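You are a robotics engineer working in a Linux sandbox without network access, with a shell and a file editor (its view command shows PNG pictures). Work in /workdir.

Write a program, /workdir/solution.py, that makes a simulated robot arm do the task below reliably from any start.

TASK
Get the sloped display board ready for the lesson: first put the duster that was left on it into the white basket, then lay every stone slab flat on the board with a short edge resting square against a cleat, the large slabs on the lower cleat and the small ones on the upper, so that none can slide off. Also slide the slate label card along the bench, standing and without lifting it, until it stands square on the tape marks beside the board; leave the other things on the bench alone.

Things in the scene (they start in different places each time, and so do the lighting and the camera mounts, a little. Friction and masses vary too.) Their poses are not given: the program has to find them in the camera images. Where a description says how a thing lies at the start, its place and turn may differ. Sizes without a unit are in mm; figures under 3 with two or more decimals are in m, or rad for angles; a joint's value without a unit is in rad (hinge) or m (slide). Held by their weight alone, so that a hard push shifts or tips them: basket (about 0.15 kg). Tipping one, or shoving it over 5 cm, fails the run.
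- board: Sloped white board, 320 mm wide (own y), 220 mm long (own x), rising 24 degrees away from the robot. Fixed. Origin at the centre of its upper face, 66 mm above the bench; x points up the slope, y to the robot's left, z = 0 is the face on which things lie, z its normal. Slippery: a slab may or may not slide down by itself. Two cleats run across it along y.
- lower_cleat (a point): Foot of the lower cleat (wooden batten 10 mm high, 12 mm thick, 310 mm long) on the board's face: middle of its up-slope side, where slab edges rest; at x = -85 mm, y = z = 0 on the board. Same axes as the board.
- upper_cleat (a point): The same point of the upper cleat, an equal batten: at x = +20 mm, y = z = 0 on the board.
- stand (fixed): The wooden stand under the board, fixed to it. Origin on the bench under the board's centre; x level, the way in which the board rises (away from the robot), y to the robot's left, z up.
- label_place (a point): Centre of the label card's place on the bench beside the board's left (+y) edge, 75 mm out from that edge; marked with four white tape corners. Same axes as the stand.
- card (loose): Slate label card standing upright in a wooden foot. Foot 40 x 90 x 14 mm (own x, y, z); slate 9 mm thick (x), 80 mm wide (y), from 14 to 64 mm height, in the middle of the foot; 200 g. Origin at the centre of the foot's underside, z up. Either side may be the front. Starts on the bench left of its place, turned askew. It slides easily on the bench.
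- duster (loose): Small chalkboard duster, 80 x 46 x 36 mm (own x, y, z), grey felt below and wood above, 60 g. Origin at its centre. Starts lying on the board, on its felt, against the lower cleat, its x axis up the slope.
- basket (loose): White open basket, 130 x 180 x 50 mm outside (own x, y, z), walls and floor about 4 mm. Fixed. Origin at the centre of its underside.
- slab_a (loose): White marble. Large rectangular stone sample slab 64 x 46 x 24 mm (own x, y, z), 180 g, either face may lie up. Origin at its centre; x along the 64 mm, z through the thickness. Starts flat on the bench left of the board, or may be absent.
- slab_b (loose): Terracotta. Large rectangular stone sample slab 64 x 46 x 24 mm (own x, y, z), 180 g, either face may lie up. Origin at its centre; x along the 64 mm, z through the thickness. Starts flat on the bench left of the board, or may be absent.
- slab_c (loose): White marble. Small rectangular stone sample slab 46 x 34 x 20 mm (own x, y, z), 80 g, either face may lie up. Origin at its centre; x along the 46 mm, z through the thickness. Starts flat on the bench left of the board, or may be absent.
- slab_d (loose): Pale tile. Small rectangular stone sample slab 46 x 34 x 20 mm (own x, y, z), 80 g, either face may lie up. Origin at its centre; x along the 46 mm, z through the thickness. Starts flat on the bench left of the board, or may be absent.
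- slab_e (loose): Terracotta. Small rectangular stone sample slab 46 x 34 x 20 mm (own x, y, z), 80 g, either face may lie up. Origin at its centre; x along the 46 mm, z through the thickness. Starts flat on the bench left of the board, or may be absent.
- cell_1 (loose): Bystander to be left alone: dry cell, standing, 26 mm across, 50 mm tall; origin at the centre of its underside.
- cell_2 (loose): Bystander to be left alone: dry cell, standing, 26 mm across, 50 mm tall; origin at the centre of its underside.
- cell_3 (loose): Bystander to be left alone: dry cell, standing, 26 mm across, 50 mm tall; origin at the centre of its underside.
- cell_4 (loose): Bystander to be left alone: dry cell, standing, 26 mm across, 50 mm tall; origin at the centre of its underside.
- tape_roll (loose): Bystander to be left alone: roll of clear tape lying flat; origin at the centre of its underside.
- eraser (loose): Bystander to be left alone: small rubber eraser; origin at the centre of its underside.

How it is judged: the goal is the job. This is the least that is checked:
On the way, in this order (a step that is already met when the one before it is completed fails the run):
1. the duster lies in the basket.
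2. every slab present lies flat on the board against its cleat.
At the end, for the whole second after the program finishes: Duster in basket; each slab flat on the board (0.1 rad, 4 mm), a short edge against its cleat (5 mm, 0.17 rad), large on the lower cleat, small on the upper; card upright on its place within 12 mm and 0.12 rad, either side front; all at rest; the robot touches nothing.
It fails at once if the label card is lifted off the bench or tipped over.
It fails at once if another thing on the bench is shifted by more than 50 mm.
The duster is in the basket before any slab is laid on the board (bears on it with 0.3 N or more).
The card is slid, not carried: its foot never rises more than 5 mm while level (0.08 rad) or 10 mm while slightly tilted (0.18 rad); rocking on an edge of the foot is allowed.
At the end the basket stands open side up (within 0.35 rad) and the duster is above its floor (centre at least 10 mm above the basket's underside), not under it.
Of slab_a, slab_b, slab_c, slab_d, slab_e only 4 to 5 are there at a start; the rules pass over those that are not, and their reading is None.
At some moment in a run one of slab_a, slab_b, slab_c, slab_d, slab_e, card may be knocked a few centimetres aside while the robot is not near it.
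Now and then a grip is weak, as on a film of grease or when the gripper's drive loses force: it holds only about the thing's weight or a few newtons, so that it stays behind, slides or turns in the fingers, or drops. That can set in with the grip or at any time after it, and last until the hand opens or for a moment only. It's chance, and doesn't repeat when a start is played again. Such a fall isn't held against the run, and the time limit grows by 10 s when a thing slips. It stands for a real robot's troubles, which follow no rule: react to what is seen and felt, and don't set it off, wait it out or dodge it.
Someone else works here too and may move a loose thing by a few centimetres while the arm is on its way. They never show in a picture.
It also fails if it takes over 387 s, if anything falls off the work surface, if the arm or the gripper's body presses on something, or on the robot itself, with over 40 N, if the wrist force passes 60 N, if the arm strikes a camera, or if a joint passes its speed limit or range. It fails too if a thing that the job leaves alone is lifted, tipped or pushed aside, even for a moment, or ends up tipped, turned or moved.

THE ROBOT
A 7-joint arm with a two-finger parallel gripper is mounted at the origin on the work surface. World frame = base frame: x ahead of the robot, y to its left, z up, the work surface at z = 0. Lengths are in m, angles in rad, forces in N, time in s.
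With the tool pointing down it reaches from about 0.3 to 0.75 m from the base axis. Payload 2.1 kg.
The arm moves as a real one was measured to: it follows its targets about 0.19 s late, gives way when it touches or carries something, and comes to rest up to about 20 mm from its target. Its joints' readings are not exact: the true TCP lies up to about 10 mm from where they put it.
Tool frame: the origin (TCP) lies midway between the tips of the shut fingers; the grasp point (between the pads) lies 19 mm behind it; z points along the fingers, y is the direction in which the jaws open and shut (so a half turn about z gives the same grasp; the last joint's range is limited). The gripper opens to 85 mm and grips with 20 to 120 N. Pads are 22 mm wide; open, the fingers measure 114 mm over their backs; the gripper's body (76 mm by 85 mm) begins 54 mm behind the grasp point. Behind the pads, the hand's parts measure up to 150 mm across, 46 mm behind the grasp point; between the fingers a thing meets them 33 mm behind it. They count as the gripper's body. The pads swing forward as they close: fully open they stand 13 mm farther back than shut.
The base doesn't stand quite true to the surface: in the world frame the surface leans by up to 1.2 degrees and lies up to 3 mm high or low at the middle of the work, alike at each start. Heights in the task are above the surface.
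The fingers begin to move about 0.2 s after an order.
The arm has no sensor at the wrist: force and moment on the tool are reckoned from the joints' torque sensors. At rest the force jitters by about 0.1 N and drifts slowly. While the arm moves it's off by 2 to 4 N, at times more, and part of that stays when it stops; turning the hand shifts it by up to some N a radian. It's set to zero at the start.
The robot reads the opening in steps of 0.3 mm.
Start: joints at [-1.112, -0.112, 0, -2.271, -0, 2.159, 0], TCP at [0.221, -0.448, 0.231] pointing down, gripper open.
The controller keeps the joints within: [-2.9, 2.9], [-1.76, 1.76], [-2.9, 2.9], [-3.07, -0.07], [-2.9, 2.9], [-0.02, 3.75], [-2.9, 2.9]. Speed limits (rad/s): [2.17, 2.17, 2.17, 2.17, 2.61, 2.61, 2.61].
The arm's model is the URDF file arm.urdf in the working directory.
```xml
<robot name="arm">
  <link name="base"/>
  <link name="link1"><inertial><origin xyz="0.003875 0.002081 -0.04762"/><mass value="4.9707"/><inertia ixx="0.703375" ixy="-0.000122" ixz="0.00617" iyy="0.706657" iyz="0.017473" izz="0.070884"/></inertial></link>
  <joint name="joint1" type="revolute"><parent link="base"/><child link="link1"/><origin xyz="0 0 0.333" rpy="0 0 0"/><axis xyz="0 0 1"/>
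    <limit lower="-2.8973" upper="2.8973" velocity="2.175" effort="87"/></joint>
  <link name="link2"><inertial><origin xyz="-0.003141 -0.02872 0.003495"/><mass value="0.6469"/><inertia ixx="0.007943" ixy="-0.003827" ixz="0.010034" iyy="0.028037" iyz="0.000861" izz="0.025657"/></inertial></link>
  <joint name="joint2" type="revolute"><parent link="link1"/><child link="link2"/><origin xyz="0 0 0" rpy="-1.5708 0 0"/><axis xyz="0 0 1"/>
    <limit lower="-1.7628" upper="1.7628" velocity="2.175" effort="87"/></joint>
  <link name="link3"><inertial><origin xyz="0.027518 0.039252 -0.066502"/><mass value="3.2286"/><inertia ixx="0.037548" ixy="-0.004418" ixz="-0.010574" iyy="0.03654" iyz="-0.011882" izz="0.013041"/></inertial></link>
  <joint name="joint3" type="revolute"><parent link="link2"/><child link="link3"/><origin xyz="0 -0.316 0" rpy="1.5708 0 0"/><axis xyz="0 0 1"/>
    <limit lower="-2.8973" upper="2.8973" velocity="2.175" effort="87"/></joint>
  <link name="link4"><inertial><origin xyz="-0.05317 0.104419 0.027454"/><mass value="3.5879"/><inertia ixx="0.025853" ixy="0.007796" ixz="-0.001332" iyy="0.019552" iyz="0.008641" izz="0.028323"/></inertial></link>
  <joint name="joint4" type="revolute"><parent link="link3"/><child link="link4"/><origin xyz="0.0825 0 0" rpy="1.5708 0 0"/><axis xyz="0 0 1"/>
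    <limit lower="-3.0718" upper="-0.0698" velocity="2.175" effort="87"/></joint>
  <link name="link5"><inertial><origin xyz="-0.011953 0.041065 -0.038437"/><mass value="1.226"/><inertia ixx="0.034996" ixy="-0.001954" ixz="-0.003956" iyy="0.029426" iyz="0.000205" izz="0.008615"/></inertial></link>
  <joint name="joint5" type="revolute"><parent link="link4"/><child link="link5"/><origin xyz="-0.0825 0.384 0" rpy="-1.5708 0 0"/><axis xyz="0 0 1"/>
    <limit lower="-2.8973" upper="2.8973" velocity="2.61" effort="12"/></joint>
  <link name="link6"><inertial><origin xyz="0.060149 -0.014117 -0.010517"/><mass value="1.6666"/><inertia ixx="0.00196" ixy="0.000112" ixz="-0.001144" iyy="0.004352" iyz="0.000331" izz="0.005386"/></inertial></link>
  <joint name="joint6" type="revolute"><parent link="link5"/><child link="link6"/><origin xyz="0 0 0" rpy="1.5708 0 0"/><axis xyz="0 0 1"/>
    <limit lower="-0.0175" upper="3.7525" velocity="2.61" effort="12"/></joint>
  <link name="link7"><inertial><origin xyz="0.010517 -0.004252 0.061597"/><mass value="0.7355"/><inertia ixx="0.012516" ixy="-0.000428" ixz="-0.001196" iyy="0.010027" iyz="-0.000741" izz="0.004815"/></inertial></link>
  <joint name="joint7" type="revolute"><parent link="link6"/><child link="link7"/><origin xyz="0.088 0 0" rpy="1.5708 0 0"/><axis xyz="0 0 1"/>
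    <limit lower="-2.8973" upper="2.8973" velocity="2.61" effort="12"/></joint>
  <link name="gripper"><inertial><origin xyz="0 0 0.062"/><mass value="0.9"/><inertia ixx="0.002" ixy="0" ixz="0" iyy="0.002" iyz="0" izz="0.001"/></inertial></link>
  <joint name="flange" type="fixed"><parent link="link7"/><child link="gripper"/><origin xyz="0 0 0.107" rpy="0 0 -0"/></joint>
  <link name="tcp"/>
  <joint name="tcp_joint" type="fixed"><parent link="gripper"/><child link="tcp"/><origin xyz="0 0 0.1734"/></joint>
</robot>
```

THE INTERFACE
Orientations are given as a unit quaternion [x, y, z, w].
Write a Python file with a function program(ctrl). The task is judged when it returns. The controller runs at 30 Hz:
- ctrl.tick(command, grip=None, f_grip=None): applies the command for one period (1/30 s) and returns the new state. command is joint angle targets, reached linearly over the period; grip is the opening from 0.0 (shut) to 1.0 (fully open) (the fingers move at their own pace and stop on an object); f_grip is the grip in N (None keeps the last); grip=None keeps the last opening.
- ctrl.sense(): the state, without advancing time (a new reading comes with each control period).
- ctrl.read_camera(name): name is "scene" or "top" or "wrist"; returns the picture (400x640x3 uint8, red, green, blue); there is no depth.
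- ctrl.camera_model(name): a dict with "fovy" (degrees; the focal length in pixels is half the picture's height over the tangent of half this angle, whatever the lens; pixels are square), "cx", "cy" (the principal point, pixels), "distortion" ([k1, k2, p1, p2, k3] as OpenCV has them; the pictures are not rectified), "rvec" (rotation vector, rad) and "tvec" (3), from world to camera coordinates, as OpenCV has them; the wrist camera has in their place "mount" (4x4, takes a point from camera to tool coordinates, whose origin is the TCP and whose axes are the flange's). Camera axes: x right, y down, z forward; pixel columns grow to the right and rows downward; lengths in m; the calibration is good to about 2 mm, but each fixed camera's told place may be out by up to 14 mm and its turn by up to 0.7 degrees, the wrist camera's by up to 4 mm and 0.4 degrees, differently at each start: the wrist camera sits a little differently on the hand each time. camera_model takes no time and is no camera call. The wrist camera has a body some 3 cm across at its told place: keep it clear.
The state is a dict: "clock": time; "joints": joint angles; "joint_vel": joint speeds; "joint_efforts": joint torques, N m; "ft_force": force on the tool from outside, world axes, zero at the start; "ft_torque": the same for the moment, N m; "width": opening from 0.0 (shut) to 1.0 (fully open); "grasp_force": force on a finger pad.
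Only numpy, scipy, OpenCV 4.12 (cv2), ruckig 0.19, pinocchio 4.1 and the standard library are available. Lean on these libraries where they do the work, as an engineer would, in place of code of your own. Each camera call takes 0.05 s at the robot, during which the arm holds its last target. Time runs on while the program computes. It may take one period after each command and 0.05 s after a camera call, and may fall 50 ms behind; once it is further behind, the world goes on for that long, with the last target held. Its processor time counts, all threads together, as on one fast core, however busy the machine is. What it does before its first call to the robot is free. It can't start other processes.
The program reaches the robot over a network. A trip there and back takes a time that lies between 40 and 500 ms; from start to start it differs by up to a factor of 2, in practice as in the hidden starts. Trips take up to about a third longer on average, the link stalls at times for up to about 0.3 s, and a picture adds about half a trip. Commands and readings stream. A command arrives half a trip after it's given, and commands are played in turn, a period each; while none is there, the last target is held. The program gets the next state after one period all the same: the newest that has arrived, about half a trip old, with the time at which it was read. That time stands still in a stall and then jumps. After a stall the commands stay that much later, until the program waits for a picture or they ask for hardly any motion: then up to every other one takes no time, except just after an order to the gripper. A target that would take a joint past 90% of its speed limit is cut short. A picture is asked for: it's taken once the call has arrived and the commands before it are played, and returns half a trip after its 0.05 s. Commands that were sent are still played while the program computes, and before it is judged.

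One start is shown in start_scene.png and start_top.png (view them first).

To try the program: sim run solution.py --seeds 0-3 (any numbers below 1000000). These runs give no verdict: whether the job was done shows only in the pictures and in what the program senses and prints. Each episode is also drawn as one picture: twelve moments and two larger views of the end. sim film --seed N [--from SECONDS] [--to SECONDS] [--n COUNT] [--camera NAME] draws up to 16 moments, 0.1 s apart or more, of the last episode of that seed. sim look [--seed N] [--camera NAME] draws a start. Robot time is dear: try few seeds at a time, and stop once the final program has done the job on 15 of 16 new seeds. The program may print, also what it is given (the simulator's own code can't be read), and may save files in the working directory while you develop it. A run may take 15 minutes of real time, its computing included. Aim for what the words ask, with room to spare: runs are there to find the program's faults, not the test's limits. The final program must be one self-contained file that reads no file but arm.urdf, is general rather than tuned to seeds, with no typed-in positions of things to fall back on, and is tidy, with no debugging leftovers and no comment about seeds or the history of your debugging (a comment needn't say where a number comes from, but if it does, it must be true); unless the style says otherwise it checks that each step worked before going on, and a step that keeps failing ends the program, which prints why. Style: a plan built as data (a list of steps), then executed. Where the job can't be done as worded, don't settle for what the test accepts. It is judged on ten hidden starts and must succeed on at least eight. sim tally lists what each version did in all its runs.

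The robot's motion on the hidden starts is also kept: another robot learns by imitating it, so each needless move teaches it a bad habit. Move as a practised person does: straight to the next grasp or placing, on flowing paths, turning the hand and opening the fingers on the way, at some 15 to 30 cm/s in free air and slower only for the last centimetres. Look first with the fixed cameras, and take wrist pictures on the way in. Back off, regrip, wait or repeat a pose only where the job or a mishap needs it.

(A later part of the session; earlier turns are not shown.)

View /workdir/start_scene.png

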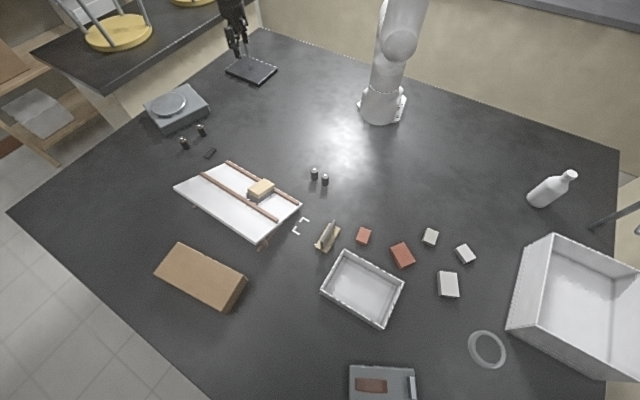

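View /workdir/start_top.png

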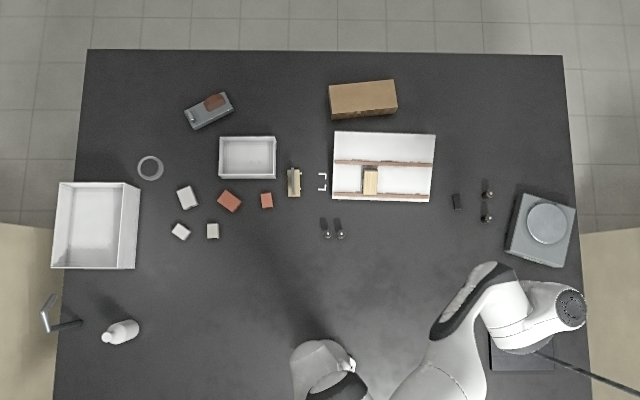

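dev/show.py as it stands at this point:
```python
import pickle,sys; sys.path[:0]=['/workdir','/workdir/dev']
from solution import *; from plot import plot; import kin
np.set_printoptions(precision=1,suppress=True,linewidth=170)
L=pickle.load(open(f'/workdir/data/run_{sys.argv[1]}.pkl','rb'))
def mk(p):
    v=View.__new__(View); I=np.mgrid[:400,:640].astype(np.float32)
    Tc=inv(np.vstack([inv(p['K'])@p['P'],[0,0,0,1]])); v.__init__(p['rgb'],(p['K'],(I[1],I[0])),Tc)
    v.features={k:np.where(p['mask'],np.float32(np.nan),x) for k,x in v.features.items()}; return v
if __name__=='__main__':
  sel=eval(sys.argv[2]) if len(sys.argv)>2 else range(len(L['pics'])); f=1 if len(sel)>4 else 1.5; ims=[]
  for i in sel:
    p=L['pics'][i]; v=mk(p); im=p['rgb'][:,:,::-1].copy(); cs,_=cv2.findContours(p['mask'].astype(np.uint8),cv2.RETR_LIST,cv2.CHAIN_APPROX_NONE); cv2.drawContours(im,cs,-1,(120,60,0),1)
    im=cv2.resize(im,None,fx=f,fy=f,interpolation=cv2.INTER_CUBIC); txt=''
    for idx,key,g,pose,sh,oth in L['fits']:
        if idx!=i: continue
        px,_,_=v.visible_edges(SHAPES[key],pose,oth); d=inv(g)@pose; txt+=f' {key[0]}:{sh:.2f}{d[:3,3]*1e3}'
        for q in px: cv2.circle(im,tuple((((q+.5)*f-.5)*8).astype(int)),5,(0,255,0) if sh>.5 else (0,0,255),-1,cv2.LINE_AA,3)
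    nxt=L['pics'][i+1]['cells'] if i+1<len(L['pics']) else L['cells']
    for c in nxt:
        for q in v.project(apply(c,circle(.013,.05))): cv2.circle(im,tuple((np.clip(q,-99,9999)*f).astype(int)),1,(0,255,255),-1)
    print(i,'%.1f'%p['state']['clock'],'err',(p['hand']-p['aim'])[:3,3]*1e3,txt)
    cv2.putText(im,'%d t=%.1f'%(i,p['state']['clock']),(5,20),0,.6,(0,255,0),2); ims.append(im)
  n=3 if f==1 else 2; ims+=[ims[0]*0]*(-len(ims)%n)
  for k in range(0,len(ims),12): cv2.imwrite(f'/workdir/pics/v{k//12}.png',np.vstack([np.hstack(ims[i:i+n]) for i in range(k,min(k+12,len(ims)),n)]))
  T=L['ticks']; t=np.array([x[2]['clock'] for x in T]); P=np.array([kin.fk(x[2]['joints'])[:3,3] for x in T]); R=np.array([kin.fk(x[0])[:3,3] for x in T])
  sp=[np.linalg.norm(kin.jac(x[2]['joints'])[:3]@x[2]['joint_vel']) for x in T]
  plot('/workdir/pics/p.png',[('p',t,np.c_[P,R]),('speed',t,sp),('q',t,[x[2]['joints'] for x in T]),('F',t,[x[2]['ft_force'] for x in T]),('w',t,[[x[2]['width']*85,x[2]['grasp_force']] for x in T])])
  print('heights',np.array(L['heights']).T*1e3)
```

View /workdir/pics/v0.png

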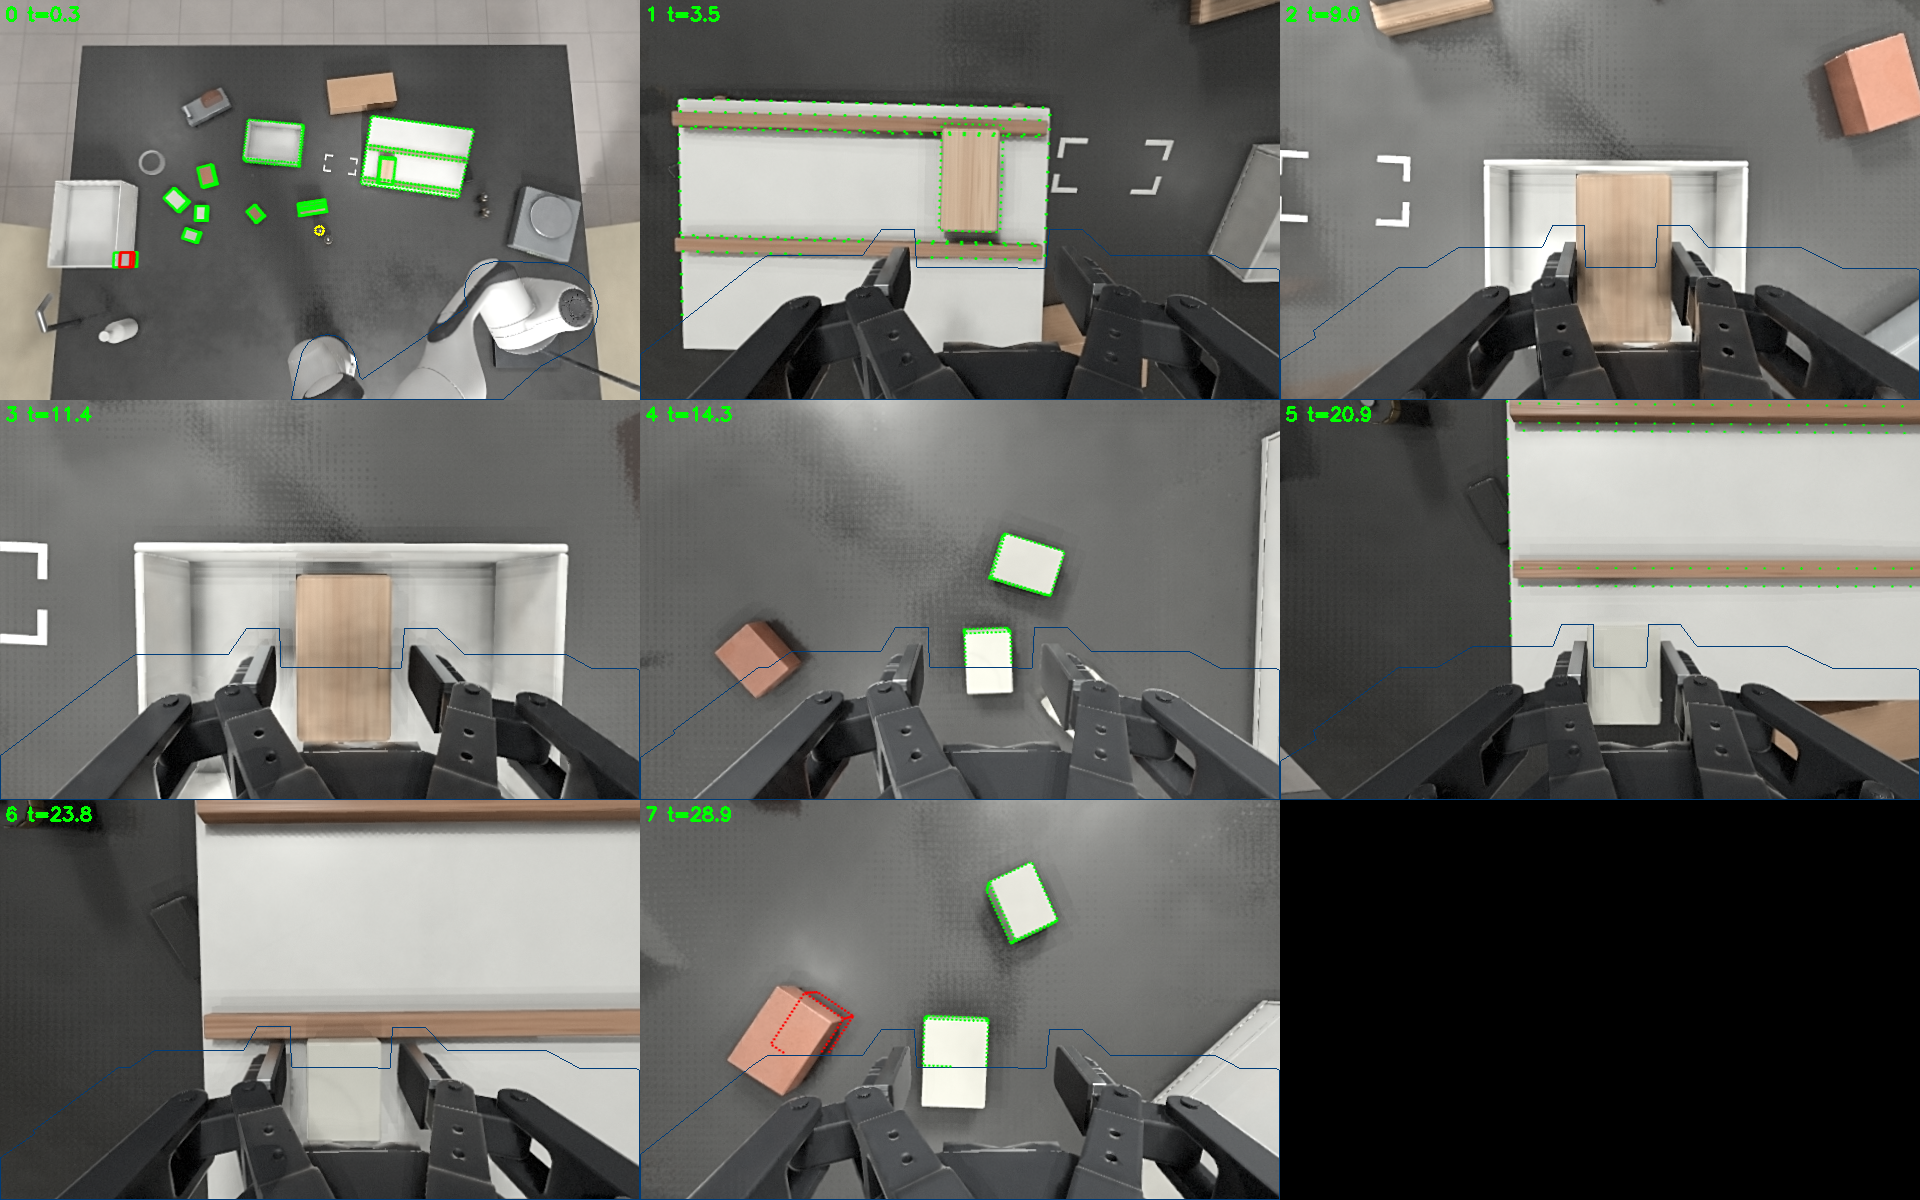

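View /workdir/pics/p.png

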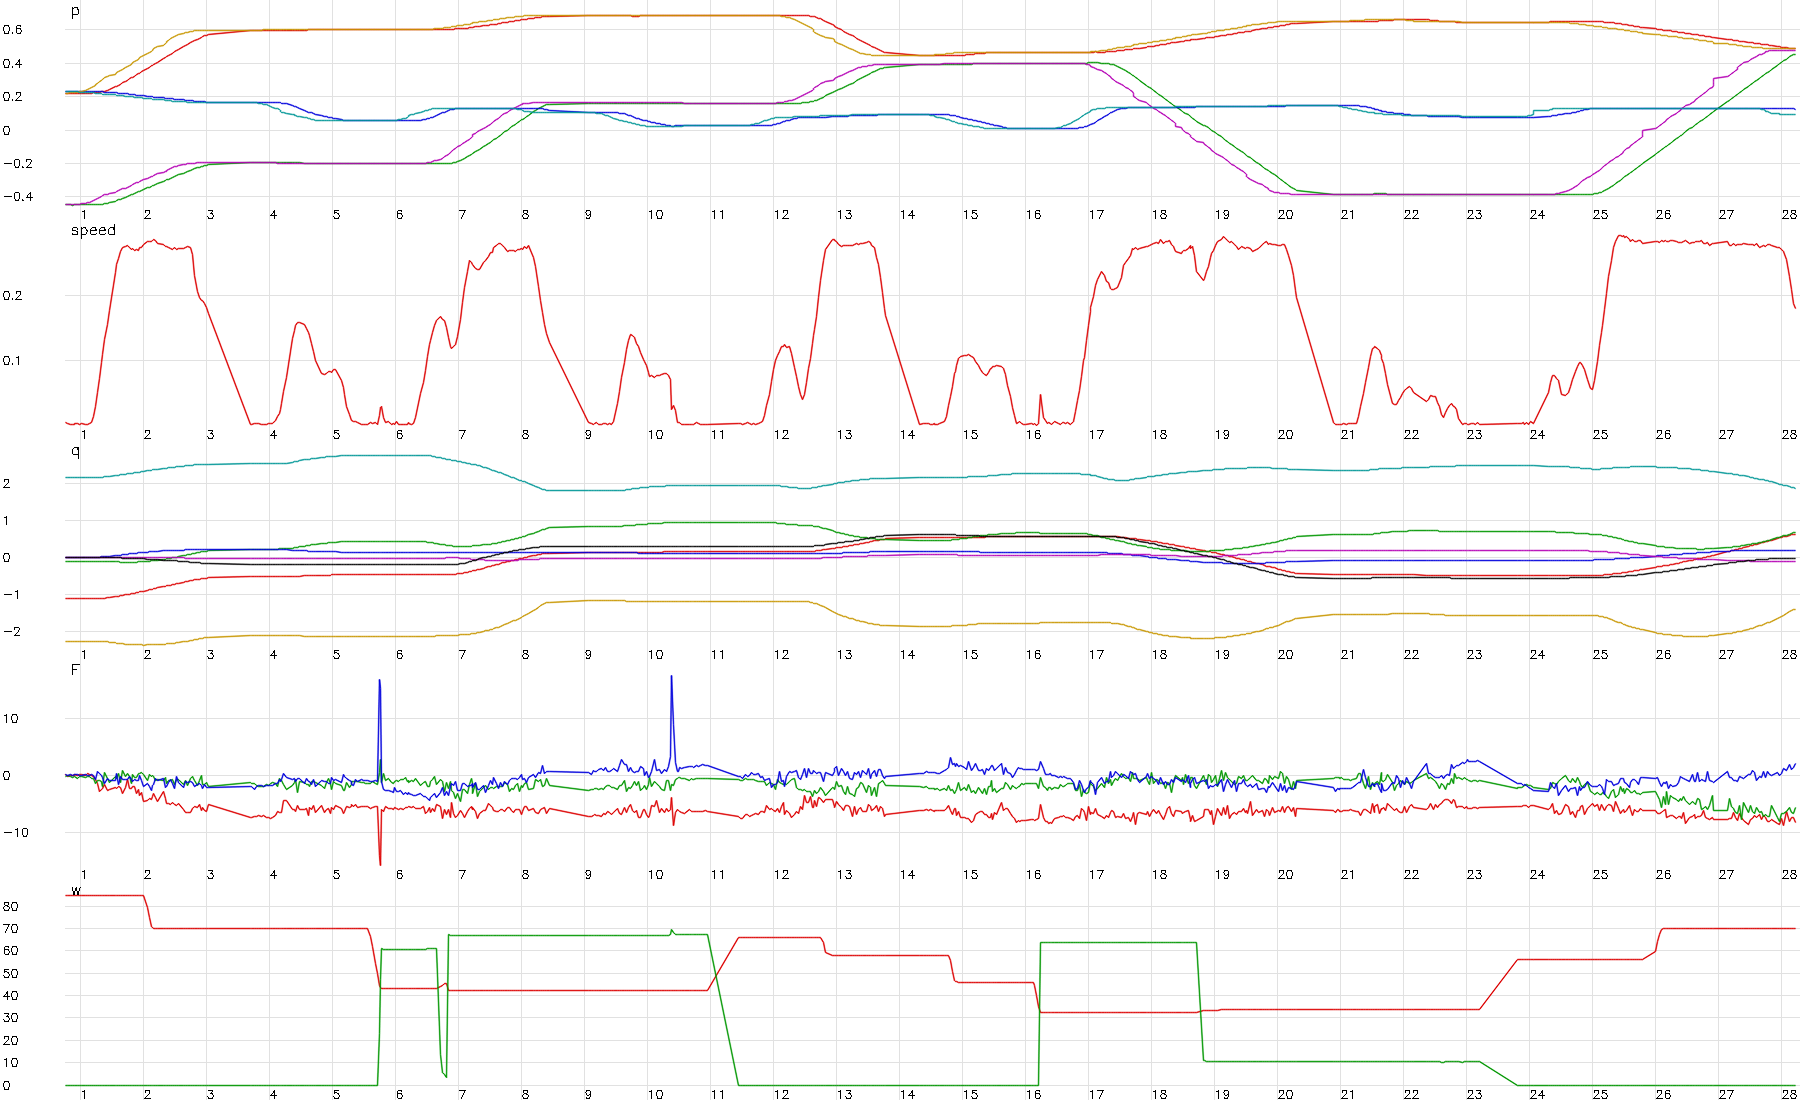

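```bash
cd /workdir; wc -l src/*; cat > dev/zoom.py <<'E'
import sys; exec(open('/workdir/dev/show.py').read().split("if __name__")[0])
ims=[]
for i,x,y,f in eval(sys.argv[2]):
    p=L['pics'][i]; v=mk(p); im=cv2.resize(p['rgb'][y:y+600//f,x:x+900//f,::-1],(900,600),interpolation=cv2.INTER_CUBIC)
    for idx,key,g,pose,sh,oth in L['fits']:
        if idx==i:
            for q in v.visible_edges(SHAPES[key],pose,oth)[0]: cv2.circle(im,tuple((((q+.5-(x,y))*f-.5)*8).astype(int)),10,(0,255,0),-1,cv2.LINE_AA,3)
    ims.append(im)
ims+=[ims[0]*0]*(len(ims)%2)
cv2.imwrite('/workdir/pics/z.png',np.vstack([np.hstack(ims[i:i+2]) for i in range(0,len(ims),2)]))
E
python3 dev/zoom.py 0 "[(1,200,80,3),(1,20,80,3),(5,60,0,2),(6,160,180,3)]"
```

View /workdir/pics/z.png

```text
  124 src/1_head.py
  332 src/2_vision.py
  230 src/3_arm.py
  211 src/4_scene.py
  133 src/5_steps.py
 1030 total
```

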